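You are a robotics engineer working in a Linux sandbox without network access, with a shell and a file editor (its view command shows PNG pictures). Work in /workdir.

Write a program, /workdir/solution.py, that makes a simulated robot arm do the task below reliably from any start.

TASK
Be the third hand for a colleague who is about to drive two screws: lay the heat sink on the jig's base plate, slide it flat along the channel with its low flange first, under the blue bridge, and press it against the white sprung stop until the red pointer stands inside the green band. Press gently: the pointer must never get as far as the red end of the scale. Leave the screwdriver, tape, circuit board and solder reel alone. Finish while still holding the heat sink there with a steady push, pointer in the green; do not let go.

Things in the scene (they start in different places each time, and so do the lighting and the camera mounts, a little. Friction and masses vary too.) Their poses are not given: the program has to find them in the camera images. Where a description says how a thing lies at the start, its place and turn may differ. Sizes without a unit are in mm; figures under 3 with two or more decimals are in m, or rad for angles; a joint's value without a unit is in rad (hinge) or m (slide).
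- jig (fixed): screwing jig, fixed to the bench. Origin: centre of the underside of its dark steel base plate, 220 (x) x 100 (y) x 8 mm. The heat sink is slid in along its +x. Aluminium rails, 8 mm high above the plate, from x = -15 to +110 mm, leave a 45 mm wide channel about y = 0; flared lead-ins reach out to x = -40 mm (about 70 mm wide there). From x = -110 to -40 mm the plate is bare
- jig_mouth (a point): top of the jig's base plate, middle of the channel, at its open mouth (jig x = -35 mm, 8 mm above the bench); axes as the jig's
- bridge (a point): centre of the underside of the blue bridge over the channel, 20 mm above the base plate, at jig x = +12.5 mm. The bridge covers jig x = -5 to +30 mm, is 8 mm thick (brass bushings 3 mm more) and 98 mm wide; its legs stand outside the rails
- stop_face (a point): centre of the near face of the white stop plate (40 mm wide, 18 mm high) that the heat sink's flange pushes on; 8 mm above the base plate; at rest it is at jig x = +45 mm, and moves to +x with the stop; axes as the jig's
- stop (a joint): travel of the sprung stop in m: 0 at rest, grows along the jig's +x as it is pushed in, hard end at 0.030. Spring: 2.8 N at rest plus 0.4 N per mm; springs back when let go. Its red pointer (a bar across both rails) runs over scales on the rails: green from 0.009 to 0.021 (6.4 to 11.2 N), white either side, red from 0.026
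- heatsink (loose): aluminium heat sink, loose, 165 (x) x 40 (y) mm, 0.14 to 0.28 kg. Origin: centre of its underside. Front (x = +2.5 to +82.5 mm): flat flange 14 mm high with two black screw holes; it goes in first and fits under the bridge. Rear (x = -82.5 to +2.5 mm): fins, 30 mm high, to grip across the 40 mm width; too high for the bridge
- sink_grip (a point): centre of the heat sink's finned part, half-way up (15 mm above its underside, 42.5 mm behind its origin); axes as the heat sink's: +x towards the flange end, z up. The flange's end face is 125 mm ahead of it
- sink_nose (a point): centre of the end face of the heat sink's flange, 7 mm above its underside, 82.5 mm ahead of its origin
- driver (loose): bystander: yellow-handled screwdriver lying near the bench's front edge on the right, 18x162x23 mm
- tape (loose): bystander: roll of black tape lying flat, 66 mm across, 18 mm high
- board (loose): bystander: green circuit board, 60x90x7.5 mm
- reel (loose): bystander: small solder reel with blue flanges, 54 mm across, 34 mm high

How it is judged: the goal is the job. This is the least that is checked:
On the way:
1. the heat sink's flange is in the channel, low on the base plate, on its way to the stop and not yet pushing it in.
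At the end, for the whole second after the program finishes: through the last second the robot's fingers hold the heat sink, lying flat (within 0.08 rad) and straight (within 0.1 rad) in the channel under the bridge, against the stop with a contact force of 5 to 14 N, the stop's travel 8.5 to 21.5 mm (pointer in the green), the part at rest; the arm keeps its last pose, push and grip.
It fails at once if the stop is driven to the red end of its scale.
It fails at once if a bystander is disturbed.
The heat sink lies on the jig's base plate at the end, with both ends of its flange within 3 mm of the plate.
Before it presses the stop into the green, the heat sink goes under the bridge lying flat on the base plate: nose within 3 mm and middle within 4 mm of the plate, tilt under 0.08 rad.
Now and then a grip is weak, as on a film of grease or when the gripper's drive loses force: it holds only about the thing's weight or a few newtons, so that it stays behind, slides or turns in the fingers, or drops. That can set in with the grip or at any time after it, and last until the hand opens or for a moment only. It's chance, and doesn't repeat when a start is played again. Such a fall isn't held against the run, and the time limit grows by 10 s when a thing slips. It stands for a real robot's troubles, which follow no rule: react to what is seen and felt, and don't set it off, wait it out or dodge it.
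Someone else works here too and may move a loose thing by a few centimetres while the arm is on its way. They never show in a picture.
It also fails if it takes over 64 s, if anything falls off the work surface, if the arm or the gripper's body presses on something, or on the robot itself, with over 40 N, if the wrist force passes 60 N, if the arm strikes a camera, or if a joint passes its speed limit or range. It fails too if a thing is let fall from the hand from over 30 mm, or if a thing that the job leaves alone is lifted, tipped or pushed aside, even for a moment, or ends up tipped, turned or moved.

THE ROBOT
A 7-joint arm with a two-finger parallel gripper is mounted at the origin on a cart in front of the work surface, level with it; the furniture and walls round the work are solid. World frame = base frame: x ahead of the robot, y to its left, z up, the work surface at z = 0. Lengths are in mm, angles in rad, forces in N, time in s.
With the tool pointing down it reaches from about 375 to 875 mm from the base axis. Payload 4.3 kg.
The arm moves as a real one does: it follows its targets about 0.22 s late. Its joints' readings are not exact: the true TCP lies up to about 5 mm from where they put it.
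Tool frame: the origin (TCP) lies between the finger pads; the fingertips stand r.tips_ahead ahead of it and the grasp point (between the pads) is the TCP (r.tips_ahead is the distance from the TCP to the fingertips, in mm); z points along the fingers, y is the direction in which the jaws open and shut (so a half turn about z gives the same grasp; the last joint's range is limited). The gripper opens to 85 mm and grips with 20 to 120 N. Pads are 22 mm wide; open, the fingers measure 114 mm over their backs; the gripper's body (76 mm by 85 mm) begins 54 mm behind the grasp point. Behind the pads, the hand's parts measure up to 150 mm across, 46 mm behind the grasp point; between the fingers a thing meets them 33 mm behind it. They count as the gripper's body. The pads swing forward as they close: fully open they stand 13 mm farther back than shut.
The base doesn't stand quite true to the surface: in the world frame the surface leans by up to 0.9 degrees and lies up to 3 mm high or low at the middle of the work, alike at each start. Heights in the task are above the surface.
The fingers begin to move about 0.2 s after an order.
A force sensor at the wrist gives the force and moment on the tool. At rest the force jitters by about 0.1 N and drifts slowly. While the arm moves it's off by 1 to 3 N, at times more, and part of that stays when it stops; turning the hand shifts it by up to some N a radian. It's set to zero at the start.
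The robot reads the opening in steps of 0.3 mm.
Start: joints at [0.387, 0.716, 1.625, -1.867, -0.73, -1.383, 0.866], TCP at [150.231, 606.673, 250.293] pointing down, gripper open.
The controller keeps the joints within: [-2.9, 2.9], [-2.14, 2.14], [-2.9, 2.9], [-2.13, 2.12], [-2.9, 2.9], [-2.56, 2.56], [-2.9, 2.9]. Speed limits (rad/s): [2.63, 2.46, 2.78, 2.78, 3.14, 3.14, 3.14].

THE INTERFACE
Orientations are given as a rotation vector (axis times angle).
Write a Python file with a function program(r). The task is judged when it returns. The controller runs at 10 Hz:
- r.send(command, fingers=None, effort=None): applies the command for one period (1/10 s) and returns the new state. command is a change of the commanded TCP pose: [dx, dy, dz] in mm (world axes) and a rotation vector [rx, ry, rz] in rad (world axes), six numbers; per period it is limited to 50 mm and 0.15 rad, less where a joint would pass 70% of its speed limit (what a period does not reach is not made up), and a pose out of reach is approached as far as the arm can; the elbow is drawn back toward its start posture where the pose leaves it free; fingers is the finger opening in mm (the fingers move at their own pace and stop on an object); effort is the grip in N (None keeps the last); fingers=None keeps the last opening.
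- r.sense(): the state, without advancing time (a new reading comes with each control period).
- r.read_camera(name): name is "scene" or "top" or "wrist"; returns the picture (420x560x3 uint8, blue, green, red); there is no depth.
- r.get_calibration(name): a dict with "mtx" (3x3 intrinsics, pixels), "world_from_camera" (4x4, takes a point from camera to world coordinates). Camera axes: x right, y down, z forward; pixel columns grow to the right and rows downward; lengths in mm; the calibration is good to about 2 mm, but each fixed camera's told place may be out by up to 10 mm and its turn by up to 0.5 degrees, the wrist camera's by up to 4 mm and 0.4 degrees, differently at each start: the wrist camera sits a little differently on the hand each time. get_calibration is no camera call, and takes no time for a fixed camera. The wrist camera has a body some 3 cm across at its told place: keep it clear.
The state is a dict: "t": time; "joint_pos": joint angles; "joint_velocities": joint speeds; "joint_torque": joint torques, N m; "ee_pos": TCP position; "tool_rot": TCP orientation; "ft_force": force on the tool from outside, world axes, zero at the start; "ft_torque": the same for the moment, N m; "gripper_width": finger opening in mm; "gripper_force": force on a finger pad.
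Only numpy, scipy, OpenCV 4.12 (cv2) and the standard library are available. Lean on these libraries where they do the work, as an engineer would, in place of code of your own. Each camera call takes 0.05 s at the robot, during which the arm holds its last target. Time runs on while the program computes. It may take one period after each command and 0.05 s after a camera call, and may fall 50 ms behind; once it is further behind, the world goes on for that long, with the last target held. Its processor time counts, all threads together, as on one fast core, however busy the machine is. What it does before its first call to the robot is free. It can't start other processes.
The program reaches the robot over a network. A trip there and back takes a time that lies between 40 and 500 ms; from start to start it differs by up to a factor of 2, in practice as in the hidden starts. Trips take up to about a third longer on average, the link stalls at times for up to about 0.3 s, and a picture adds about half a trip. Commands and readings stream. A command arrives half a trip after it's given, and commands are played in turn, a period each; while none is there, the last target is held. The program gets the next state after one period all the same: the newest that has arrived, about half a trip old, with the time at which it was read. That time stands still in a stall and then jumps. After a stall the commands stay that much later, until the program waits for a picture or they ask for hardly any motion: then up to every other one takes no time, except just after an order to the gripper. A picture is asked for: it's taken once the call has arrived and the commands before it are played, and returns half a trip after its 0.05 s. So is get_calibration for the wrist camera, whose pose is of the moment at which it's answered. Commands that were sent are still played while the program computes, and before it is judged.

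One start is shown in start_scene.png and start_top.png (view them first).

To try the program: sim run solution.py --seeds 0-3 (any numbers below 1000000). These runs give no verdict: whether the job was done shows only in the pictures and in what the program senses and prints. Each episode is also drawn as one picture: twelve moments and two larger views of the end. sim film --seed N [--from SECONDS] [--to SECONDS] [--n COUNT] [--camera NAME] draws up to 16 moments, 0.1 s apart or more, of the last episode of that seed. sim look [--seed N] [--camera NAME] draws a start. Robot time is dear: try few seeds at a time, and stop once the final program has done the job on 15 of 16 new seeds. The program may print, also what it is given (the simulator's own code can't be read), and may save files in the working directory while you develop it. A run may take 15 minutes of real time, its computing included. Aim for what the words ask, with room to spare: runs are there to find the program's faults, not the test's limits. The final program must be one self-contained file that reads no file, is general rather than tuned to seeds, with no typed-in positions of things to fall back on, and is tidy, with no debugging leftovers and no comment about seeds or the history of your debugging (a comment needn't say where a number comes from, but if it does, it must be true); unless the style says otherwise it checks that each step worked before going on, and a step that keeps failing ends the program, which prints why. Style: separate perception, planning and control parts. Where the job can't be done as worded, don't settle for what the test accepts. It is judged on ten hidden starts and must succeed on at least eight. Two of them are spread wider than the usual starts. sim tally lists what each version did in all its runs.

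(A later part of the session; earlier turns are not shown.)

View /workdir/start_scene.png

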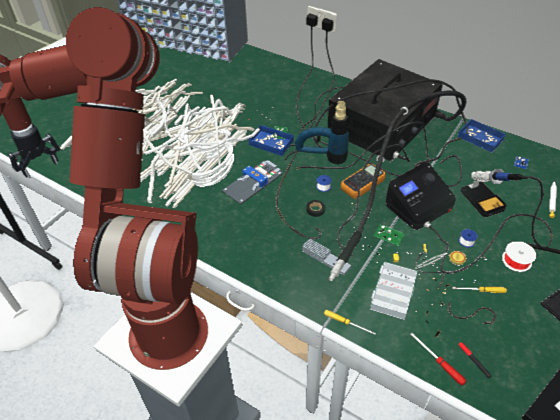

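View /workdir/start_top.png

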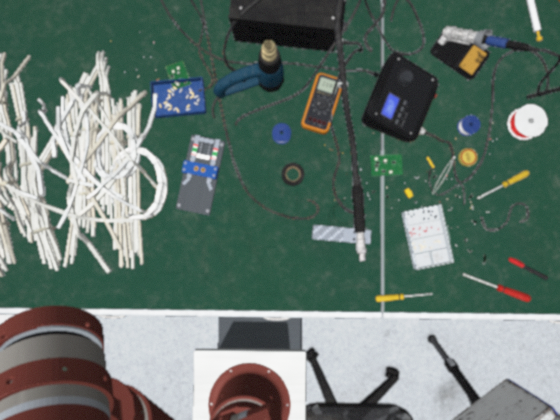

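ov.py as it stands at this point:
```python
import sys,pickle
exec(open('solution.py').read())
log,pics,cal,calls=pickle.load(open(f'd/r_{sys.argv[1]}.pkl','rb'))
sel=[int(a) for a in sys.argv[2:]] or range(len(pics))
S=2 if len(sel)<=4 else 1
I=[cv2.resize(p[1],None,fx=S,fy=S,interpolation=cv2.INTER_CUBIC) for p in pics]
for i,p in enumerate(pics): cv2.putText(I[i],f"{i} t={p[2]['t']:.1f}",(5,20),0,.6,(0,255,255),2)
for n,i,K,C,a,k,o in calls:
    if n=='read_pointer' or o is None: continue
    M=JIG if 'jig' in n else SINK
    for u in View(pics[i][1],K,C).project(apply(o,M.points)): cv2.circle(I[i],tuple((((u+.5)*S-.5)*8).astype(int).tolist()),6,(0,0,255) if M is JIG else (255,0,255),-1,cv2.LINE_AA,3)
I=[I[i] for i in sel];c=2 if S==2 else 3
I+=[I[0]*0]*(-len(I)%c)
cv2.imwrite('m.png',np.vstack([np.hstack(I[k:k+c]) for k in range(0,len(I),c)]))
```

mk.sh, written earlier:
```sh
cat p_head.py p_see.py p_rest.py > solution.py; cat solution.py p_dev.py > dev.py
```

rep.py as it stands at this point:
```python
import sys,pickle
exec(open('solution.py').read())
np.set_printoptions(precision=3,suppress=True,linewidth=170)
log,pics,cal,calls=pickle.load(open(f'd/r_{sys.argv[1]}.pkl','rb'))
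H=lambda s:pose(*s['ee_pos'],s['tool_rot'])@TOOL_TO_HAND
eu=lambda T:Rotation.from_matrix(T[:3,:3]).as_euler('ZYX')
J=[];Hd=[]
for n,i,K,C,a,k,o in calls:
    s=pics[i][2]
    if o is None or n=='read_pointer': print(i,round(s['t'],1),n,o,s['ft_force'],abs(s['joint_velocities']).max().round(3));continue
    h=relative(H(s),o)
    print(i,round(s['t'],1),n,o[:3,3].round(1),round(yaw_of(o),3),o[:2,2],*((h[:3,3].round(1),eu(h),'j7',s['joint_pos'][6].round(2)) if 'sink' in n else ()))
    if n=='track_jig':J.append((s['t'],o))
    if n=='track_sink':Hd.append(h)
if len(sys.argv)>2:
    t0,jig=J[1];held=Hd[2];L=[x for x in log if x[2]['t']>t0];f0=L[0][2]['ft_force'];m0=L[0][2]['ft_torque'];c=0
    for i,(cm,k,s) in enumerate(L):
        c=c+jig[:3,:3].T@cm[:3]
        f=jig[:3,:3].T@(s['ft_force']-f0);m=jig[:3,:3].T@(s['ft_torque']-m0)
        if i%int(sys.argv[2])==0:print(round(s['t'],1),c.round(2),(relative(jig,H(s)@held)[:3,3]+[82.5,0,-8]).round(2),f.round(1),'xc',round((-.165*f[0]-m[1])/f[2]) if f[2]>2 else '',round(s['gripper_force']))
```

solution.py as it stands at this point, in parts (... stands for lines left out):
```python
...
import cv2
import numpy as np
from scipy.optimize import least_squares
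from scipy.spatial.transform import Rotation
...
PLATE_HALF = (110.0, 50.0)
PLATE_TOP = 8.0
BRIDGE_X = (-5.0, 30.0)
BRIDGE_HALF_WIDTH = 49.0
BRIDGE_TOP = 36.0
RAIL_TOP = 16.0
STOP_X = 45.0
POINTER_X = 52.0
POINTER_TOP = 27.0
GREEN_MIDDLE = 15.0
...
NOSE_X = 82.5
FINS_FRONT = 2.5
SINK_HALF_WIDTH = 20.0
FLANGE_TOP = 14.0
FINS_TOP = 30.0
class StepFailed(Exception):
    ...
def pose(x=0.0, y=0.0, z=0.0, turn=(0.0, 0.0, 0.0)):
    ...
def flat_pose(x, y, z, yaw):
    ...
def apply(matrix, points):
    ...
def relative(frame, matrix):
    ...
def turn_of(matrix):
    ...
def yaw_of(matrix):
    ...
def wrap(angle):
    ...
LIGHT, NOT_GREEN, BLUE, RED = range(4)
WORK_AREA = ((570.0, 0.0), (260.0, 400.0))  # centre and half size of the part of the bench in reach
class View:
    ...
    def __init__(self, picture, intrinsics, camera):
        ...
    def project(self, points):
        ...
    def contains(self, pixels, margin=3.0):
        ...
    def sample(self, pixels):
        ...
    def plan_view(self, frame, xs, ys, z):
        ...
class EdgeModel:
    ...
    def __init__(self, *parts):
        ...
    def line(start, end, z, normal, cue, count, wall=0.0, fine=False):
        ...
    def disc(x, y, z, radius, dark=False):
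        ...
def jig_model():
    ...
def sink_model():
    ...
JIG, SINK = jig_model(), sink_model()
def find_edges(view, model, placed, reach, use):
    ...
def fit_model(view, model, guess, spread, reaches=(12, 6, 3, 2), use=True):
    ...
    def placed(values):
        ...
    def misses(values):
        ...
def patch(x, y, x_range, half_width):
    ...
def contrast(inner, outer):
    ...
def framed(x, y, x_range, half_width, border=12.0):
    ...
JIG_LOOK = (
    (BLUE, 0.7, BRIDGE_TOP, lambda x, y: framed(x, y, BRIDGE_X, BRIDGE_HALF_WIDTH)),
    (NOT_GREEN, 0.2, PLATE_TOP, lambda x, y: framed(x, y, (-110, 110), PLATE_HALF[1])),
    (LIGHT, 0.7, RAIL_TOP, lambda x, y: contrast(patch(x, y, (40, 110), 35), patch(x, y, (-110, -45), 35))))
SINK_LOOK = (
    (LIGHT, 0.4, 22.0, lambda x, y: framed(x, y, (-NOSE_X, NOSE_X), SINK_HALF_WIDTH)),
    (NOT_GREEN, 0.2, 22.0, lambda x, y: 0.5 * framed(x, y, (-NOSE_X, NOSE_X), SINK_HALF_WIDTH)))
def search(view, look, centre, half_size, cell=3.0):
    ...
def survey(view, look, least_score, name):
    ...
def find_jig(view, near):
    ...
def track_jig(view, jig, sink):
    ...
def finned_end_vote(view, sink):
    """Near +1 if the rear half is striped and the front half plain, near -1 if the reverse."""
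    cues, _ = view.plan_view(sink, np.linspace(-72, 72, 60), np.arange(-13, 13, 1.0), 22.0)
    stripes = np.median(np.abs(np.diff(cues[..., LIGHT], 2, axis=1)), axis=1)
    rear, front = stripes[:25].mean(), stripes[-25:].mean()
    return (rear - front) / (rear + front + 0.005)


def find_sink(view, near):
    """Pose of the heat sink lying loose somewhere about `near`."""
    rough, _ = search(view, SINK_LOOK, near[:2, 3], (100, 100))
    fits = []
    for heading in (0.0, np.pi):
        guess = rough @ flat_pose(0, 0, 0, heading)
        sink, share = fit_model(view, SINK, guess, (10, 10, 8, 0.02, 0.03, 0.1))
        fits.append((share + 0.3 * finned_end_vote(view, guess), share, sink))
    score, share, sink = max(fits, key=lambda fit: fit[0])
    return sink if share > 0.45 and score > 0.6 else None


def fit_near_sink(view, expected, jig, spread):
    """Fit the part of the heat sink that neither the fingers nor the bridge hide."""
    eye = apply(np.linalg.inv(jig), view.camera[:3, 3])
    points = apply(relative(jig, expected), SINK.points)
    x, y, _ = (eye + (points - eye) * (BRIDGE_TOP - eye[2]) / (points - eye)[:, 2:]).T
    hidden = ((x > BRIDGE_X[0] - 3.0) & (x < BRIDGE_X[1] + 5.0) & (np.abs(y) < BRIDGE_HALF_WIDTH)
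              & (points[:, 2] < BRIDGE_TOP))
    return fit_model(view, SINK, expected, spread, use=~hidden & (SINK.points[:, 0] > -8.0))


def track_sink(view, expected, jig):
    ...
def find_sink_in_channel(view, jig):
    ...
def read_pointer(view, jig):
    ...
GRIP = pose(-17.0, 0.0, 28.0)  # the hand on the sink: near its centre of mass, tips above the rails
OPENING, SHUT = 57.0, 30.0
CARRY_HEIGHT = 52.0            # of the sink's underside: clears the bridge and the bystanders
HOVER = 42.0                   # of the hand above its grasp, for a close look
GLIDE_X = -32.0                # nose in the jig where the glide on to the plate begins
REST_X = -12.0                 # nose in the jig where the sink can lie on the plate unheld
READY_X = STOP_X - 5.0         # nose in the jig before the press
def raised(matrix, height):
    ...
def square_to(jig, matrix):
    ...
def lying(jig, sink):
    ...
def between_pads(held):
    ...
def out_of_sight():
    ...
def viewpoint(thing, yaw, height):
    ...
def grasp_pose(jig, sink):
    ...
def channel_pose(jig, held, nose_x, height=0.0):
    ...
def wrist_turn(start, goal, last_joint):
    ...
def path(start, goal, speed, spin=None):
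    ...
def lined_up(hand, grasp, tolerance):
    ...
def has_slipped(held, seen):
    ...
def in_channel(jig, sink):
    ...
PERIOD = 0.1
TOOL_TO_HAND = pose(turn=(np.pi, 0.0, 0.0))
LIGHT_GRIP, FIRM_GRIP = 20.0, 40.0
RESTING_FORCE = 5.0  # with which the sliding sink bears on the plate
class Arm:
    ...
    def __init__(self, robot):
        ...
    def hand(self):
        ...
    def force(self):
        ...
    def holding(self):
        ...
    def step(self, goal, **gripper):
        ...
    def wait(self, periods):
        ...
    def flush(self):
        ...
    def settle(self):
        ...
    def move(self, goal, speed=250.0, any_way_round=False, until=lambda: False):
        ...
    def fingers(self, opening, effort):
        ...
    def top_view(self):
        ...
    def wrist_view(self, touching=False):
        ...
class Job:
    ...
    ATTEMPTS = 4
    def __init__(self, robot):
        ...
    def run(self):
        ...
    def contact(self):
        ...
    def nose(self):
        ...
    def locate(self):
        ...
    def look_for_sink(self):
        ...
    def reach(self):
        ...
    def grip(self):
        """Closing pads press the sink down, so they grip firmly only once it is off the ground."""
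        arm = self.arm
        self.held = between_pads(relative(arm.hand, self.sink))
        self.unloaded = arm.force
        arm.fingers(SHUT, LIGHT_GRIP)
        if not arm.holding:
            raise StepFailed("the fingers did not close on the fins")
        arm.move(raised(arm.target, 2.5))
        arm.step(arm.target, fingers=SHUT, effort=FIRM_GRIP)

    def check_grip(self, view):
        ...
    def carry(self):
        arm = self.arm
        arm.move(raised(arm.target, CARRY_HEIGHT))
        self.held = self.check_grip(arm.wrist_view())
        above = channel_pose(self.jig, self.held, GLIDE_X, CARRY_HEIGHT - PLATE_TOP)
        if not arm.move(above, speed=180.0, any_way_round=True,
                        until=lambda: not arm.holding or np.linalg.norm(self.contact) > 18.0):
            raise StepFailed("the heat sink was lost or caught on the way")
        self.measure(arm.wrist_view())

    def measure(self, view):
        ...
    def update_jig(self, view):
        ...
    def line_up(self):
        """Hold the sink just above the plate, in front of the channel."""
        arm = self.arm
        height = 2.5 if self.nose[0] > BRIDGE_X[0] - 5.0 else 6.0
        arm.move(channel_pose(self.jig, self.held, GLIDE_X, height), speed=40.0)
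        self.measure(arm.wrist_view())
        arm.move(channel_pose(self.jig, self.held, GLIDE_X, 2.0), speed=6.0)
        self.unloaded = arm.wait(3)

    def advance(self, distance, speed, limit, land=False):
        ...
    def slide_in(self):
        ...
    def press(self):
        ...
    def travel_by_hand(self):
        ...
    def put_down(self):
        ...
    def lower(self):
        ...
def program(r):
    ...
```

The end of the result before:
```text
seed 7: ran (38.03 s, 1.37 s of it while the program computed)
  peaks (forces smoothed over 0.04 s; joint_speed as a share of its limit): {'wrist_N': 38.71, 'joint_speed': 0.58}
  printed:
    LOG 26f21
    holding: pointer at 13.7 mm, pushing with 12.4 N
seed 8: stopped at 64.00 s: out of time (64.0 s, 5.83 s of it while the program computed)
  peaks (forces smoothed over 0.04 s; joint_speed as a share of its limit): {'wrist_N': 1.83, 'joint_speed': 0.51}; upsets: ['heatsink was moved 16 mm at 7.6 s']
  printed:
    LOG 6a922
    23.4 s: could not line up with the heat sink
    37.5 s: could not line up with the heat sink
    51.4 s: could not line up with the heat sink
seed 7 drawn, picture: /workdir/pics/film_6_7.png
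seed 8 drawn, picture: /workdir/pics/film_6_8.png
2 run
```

```bash
cd /workdir; python3 rep.py 26f21 2; python3 rep.py 6a922 | head -12; python3 ov.py 6a922 2 3 4 5
```

View /workdir/m.png

```text
1 5.0 find_jig [574.1 183.1   3.6] -0.119 [-0.002 -0.001]
2 8.2 find_sink [ 496.6 -176.4    3.8] -2.875 [-0.005  0.001] [  35.    13.1 -146.1] [-2.785  0.005  0.002] j7 0.09
3 13.0 find_sink [ 499.  -179.4    3.4] -2.873 [-0.011 -0.006] [ 15.6   3.7 -70.3] [ 0.001  0.01  -0.003] j7 2.74
4 15.4 find_sink [ 499.  -179.8    3.5] -2.874 [-0.017 -0.009] [ 17.2   0.  -28.4] [-0.001  0.016 -0.005] j7 2.76
5 18.5 track_sink [ 499.8 -181.    57.1] -2.875 [-0.002 -0.001] [ 17.2   2.  -28.9] [ 0. -0.  0.] j7 2.75
6 22.8 track_sink [458.6 195.5  54.5] -0.12 [-0.001 -0.   ] [ 17.    2.  -29.3] [-0.002 -0.     0.   ] j7 0.93
6 22.8 track_jig [574.1 183.9   2.2] -0.119 [-0.002 -0.001]
7 24.8 track_sink [462.  198.2  16.7] -0.117 [-0.004 -0.002] [ 17.    1.9 -29.3] [-0.  0.  0.] j7 0.96
7 24.8 track_jig [574.3 183.7   2.1] -0.118 [ 0.    -0.001]
8 32.5 track_jig [574.5 183.7   3.9] -0.119 [ 0.001 -0.003]
8 32.5 track_sink [532.2 188.7  11.3] -0.116 [ 0.001 -0.001] [ 17.3   2.  -28. ] [-0.001  0.    -0.   ] j7 0.89
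9 35.6 track_jig [574.8 183.6   4.2] -0.12 [ 0.001 -0.004]
9 35.6 read_pointer 13.600000000000016 [-12.414   0.274  14.538] 0.001
10 36.6 track_jig [574.7 183.6   4.2] -0.12 [ 0.002 -0.004]
10 36.6 read_pointer 13.650000000000015 [-12.562   0.326  14.272] 0.001
24.9 [-0.04 -0.04 -0.17] [-30.83   1.2    6.45] [0. 0. 0.] xc  40
25.1 [-0.34 -0.35 -1.37] [-30.82   1.19   6.45] [-0.   0.1  0. ] xc  40
25.3 [-0.77 -0.79 -3.07] [-30.77   1.21   6.45] [-0.1  0.   0.1] xc  40
25.5 [-1.07 -1.1  -4.27] [-30.99   0.98   5.61] [-0.1  0.2  0.4] xc  40
25.7 [-1.11 -1.14 -4.44] [-31.38   0.58   4.23] [0.2 0.2 0.2] xc  40
25.9 [-1.11 -1.14 -4.44] [-31.85   0.11   2.51] [-0.1  0.3 -0.2] xc  40
26.1 [ 1.46 -1.14 -4.68] [-31.94   0.02   2.07] [-0.1  0.2 -0.1] xc  40
26.3 [ 4.03 -1.14 -4.92] [-31.9    0.05   2.07] [-0.2  0.3 -0.1] xc  40
26.5 [ 6.61 -1.14 -5.16] [-32.34  -0.11   1.31] [-0.1  0.2 -0.2] xc  40
26.7 [ 9.18 -1.14 -5.4 ] [-28.47   0.88   1.31] [ 0.   0.5 -0.2] xc  40
26.9 [11.75 -1.14 -5.64] [-25.73  -0.7    1.4 ] [0.1 0.1 0. ] xc  40
27.1 [14.32 -1.14 -5.88] [-23.39  -0.26   1.  ] [-0.3 -0.  -0.1] xc  40
27.3 [16.89 -1.14 -6.12] [-20.5   -0.3    0.79] [-0.2  0.1 -0. ] xc  40
27.5 [19.46 -1.14 -6.36] [-18.03  -0.18   0.54] [-0.3  0.5  0.3] xc  40
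27.7 [22.03 -1.14 -6.6 ] [-15.63  -0.2    0.34] [-0.6  0.2  1.4] xc  40
27.9 [24.61 -1.14 -6.36] [-13.82  -0.19   0.18] [-0.5  0.1  2.1] xc 0 41
28.1 [27.18 -1.14 -6.37] [-10.71  -0.17  -0.11] [-1.2  0.1  3.3] xc 0 41
28.3 [29.75 -1.14 -6.38] [-8.28 -0.2  -0.26] [-1.   0.7  4. ] xc 0 41
28.5 [32.32 -1.14 -6.39] [-5.47 -0.16 -0.04] [-1.   0.3  3.3] xc 0 41
28.7 [34.89 -1.14 -6.4 ] [-2.81 -0.21 -0.07] [-1.1  0.3  3.1] xc 0 41
28.9 [37.46 -1.14 -6.41] [-0.47 -0.2  -0.09] [-1.1  0.3  3.5] xc 0 41
29.1 [40.03 -1.14 -6.42] [ 2.43 -0.19 -0.08] [-1.   0.4  3.6] xc 0 41
29.3 [42.61 -1.14 -6.43] [ 5.   -0.19 -0.1 ] [-1.1  0.2  3.8] xc 0 41
29.5 [45.18 -1.14 -6.43] [ 7.36 -0.19 -0.1 ] [-0.9  0.6  3.9] xc 0 41
29.7 [47.75 -1.14 -6.44] [10.04 -0.19 -0.11] [-1.4  0.3  3.9] xc 0 41
29.9 [50.32 -1.14 -6.45] [12.4  -0.19 -0.12] [-1.2  0.2  3.7] xc 0 41
30.1 [52.89 -1.14 -6.45] [14.86 -0.19 -0.12] [-1.3  0.5  4.2] xc 0 41
30.3 [55.46 -1.14 -6.46] [17.76 -0.19 -0.13] [-1.4  0.2  4.6] xc 0 41
30.5 [58.03 -1.14 -6.46] [20.44 -0.19 -0.13] [-1.2  0.3  4.5] xc 0 41
30.7 [60.61 -1.14 -6.46] [22.9  -0.19 -0.14] [-1.5  0.4  4.6] xc 0 41
30.9 [63.18 -1.14 -6.46] [25.26 -0.19 -0.14] [-1.2  0.2  4.5] xc 0 41
31.1 [65.75 -1.14 -6.47] [28.15 -0.19 -0.15] [-1.2  0.1  4.9] xc 0 41
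31.3 [68.32 -1.14 -6.47] [30.51 -0.19 -0.15] [-1.5  0.4  5.1] xc 0 41
31.5 [70.89 -1.14 -6.46] [32.98 -0.2  -0.15] [-1.5  0.3  5.2] xc 0 41
32.7 [72.83 -1.15 -6.45] [39.82 -0.12 -0.1 ] [-1.8  0.4  7. ] xc 0 41
32.9 [74.77 -1.15 -6.44] [39.85 -0.14 -0.1 ] [-1.6  0.5  6.4] xc 0 41
33.1 [76.72 -1.15 -6.44] [40.79 -0.18 -0.08] [-1.7  0.2  6.8] xc 0 41
33.3 [78.66 -1.15 -6.42] [42.98 -0.03 -0.07] [-2.3  0.3  9.5] xc 0 41
33.5 [80.6  -1.16 -6.4 ] [44.86 -0.07 -0.05] [-2.6  0.2 10.2] xc 0 41
33.7 [82.54 -1.16 -6.35] [46.06 -0.11 -0.05] [-7.5  0.7 16.4] xc 0 42
33.9 [84.48 -1.16 -6.29] [48.01 -0.11 -0.03] [-8.2  0.6 16.2] xc 0 42
34.1 [86.42 -1.16 -6.22] [49.39 -0.11 -0.02] [-9.   0.7 17.3] xc 0 42
34.3 [88.36 -1.17 -6.15] [51.76 -0.13  0.02] [-9.7  0.6 17.1] xc 0 42
34.5 [90.31 -1.17 -6.08] [53.52 -0.15  0.04] [-10.4   0.7  16.8] xc 0 42
1 6.7 find_jig [650.2 116.5   5. ] -0.079 [-0.006  0.001]
2 9.2 find_sink [623.4 -77.9   5.1] -2.343 [-0.01  -0.005] [  40.5   30.5 -144.5] [-2.24   0.011  0.004] j7 0.69
3 12.9 find_sink [627.3 -79.4   4.9] -2.343 [-0.008 -0.005] [ 15.1   2.6 -71. ] [ 0.002  0.007 -0.004] j7 2.83
4 15.1 find_sink [620.6 -86.8   3.9] -2.345 [-0.019 -0.008] [ 27.1   0.3 -29.1] [-0.002  0.016  0.003] j7 2.85
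5 17.2 find_sink [627.4 -79.6   4.9] -2.342 [-0.005 -0.005] [  7.7  -0.3 -68.8] [ 0.003  0.004 -0.004] j7 2.8
6 18.6 find_sink [627.3 -79.2   4.8] -2.342 [-0.008 -0.005] [ 15.9  -0.1 -69.7] [-0.001  0.007 -0.002] j7 2.81
7 20.8 find_sink [620.6 -86.7   4.8] -2.343 [-0.01  -0.014] [ 27.8  -0.4 -28.8] [ 0.     0.013 -0.009] j7 2.83
8 22.9 find_sink [627.4 -79.9   5. ] -2.344 [-0.012 -0.002] [  8.1   0.7 -69.4] [-0.002  0.007  0.003] j7 2.79
9 25.1 find_sink [627.6 -78.8   6.1] -2.34 [-0.004  0.001] [  15.6   -0.9 -133.4] [ 0.004 -0.001 -0.001] j7 2.75
10 27.0 find_sink [627.  -79.    4.3] -2.342 [-0.004 -0.009] [ 17.7  -1.  -72.3] [-0.001  0.006 -0.01 ] j7 2.8
11 29.2 find_sink [620.6 -86.7   4.3] -2.344 [-0.014 -0.012] [ 26.8   0.9 -28. ] [-0.002  0.016 -0.003] j7 2.83
12 31.3 find_sink [627.5 -79.3   5. ] -2.341 [-0.005 -0.006] [  8.3  -0.2 -69.1] [ 0.002  0.004 -0.005] j7 2.78
```

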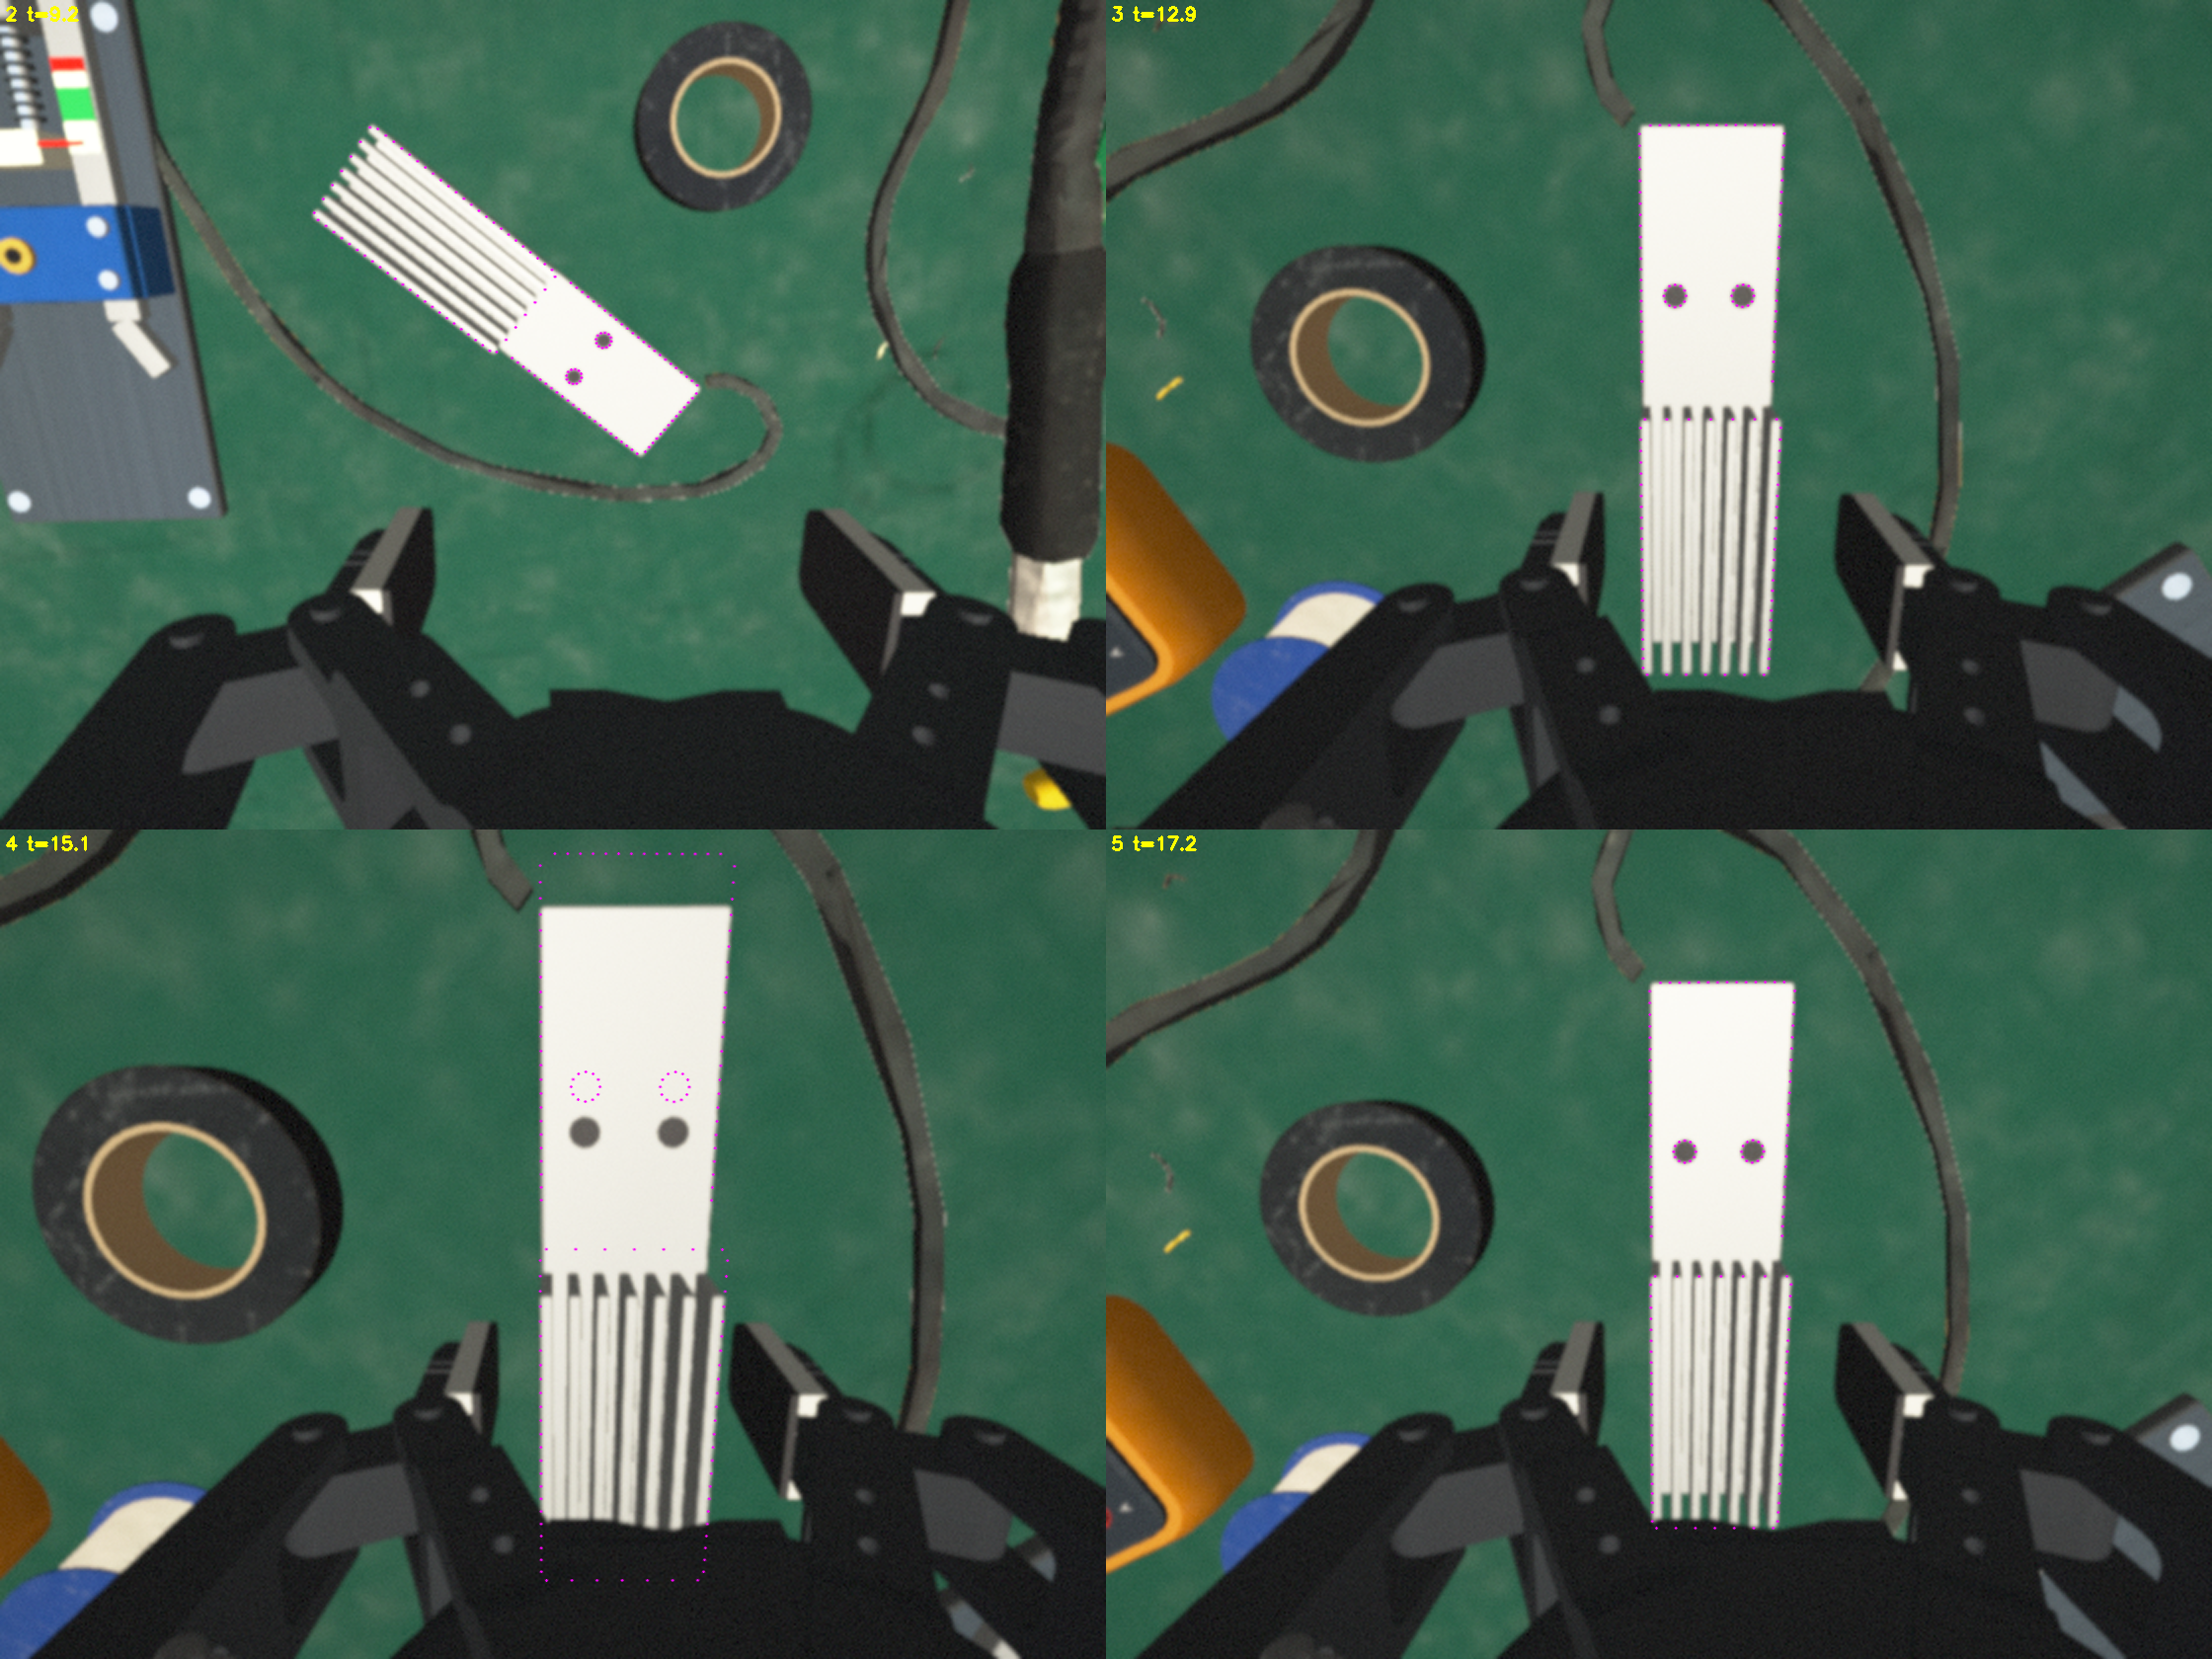

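```bash
cd /workdir; sed -i 's/round((-.165/round(1e3*(-.165/' rep.py; cat > ed.py <<'E'
def edit(f,*pairs):
    s=open(f).read()
    for a,b in zip(pairs[::2],pairs[1::2]):
        if isinstance(a,tuple):
            i=s.index(a[0]);j=s.index(a[1],i);s=s[:i]+b+s[j:]
        else:
            assert s.count(a)==1,(s.count(a),a)
            s=s.replace(a,b)
    open(f,'w').write(s)
E
python3 - <<'E'
from ed import edit
edit('p_see.py',("def find_sink(view","def fit_near_sink"),'''def sink_guesses(view, near):
    yield near
    rough, _ = search(view, SINK_LOOK, near[:2, 3], (100, 100))
    for shift in (0.0, -10.0, 10.0, -20.0, 20.0):  # a hidden end throws the search off lengthwise
        for heading in (0.0, np.pi):
            yield rough @ flat_pose(shift, 0, 0, heading)


def find_sink(view, near):
    """Pose of the heat sink lying loose somewhere about `near`."""
    best, best_score = None, 0.6
    for guess in sink_guesses(view, near):
        sink, share = fit_model(view, SINK, guess, (10, 10, 8, 0.02, 0.03, 0.1))
        score = share + 0.2 * finned_end_vote(view, sink)
        if score > best_score:
            best, best_score = sink, score
        if score > 0.92:
            break
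    return best


''')
edit('p_rest.py','''        arm.fingers(SHUT, LIGHT_GRIP)
        if not arm.holding:
            raise StepFailed("the fingers did not close on the fins")
        arm.move(raised(arm.target, 2.5))
        arm.step(arm.target, fingers=SHUT, effort=FIRM_GRIP)
''','''        for opening in (48.0, 44.0, 42.0, 41.0, 40.0):
            arm.step(arm.target, fingers=opening, effort=LIGHT_GRIP)
        arm.fingers(SHUT, LIGHT_GRIP)
        if not arm.holding:
            raise StepFailed("the fingers did not close on the fins")
''','''        arm.move(raised(arm.target, CARRY_HEIGHT))
''','''        arm.move(raised(arm.target, CARRY_HEIGHT))
        arm.step(arm.target, fingers=SHUT, effort=FIRM_GRIP)
''','''GLIDE_X, height), speed=40.0)
''','''GLIDE_X, height), speed=40.0)
        arm.step(arm.target, fingers=SHUT, effort=FIRM_GRIP)
''','''        height = 2.5 if self.nose[0] > BRIDGE_X[0] - 5.0 else 6.0
''','''        height = 6.0
        if in_channel(self.jig, self.sink):
            height = 2.5
            arm.move(raised(arm.target, height))
''')
E
cat > t3.py <<'E'
import pickle,glob,time,sys
exec(open('solution.py').read())
np.set_printoptions(precision=2,suppress=True,linewidth=170)
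_f=fit_model;Q=[]
def fit_model(*a,**k):
    o=_f(*a,**k);Q.append(round(float(o[1]),2));return o
for f in sys.argv[1:]:
    log,pics,cal,calls=pickle.load(open(f'd/r_{f}.pkl','rb'))
    for n,i,K,C,a,k,o in calls[:14]:
        Q.clear();t=time.process_time();v=View(pics[i][1],K,C);r=globals()[n](v,*a,**k)
        print(f,i,n,r if r is None or np.ndim(r)==0 else r[:3,3],Q,round(time.process_time()-t,2),finned_end_vote(v,r).round(2) if n=='find_sink' and r is not None else '')
E
sh mk.sh; python3 t3.py 26f21 6a922; sim run dev.py --seeds 8-10
```

```text
26f21 1 find_jig [574.05 183.05   3.58] [0.94] 0.15 
26f21 2 find_sink [ 496.6  -176.39    3.76] [0.76, 0.62, 0.97] 0.18 0.49
26f21 3 find_sink [ 499.03 -179.44    3.38] [0.99] 0.03 0.85
26f21 4 find_sink [ 499.   -179.81    3.46] [0.84] 0.02 0.94
26f21 5 track_sink [ 499.79 -180.99   57.07] [1.0] 0.02 
26f21 6 track_sink [458.63 195.54  54.51] [0.95] 0.02 
26f21 6 track_jig [574.15 183.88   2.23] [1.0] 0.02 
26f21 7 track_sink [461.95 198.25  16.65] [1.0] 0.02 
26f21 7 track_jig [574.31 183.73   2.11] [1.0] 0.02 
26f21 8 track_jig [574.5  183.69   3.93] [0.97] 0.02 
26f21 8 track_sink [532.21 188.71  11.34] [1.0] 0.02 
26f21 9 track_jig [574.77 183.59   4.25] [0.97] 0.02 
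26f21 9 read_pointer 13.600000000000016 [] 0.0 
26f21 10 track_jig [574.75 183.6    4.23] [0.97] 0.02 
6a922 1 find_jig [650.22 116.47   5.01] [0.96] 0.15 
6a922 2 find_sink [623.37 -77.85   5.14] [0.17, 0.66, 0.96] 0.17 0.86
6a922 3 find_sink [627.36 -79.37   4.86] [1.0] 0.02 0.88
6a922 4 find_sink [627.5  -79.73   5.16] [0.85] 0.02 0.93
6a922 5 find_sink [627.35 -79.62   4.9 ] [0.97] 0.02 0.9
6a922 6 find_sink [627.32 -79.21   4.82] [1.0] 0.02 0.9
6a922 7 find_sink [627.47 -79.66   5.03] [0.86] 0.02 0.94
6a922 8 find_sink [627.44 -79.95   5.02] [0.97] 0.02 0.89
6a922 9 find_sink [627.59 -78.81   6.04] [1.0] 0.02 0.67
6a922 10 find_sink [627.01 -79.03   4.34] [1.0] 0.01 0.9
6a922 11 find_sink [627.52 -79.71   4.96] [0.84] 0.02 0.93
6a922 12 find_sink [627.48 -79.28   5.05] [0.97] 0.02 0.9
6a922 13 find_sink [627.34 -79.13   4.94] [1.0] 0.01 0.9
6a922 14 find_sink [627.44 -79.61   4.96] [0.86] 0.02 0.94
seed 8: ran (35.62 s, 1.02 s of it while the program computed)
  peaks (forces smoothed over 0.04 s; joint_speed as a share of its limit): {'wrist_N': 22.1, 'joint_speed': 0.42}; upsets: ['heatsink was moved 16 mm at 7.5 s']
  printed:
    LOG 6a922
    holding: pointer at 13.5 mm, pushing with 11.6 N
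seed 9: stopped at 25.13 s: the force at the wrist passed 60 N (25.13 s, 0.95 s of it while the program computed)
  peaks (forces smoothed over 0.04 s; joint_speed as a share of its limit): {'wrist_N': 60.19, 'joint_speed': 0.63}; upsets: ['heatsink was moved 22 mm at 7.7 s']
  printed:
    LOG d3d6a
seed 10: ran (39.49 s, 1.43 s of it while the program computed)
  peaks (forces smoothed over 0.04 s; joint_speed as a share of its limit): {'wrist_N': 21.96, 'joint_speed': 0.64}
  printed:
    LOG c70fd
    holding: pointer at 13.3 mm, pushing with 11.9 N
seed 8 drawn, picture: /workdir/pics/film_9_8.png
seed 9 drawn, picture: /workdir/pics/film_9_9.png
seed 10 drawn, picture: /workdir/pics/film_9_10.png
3 run
```

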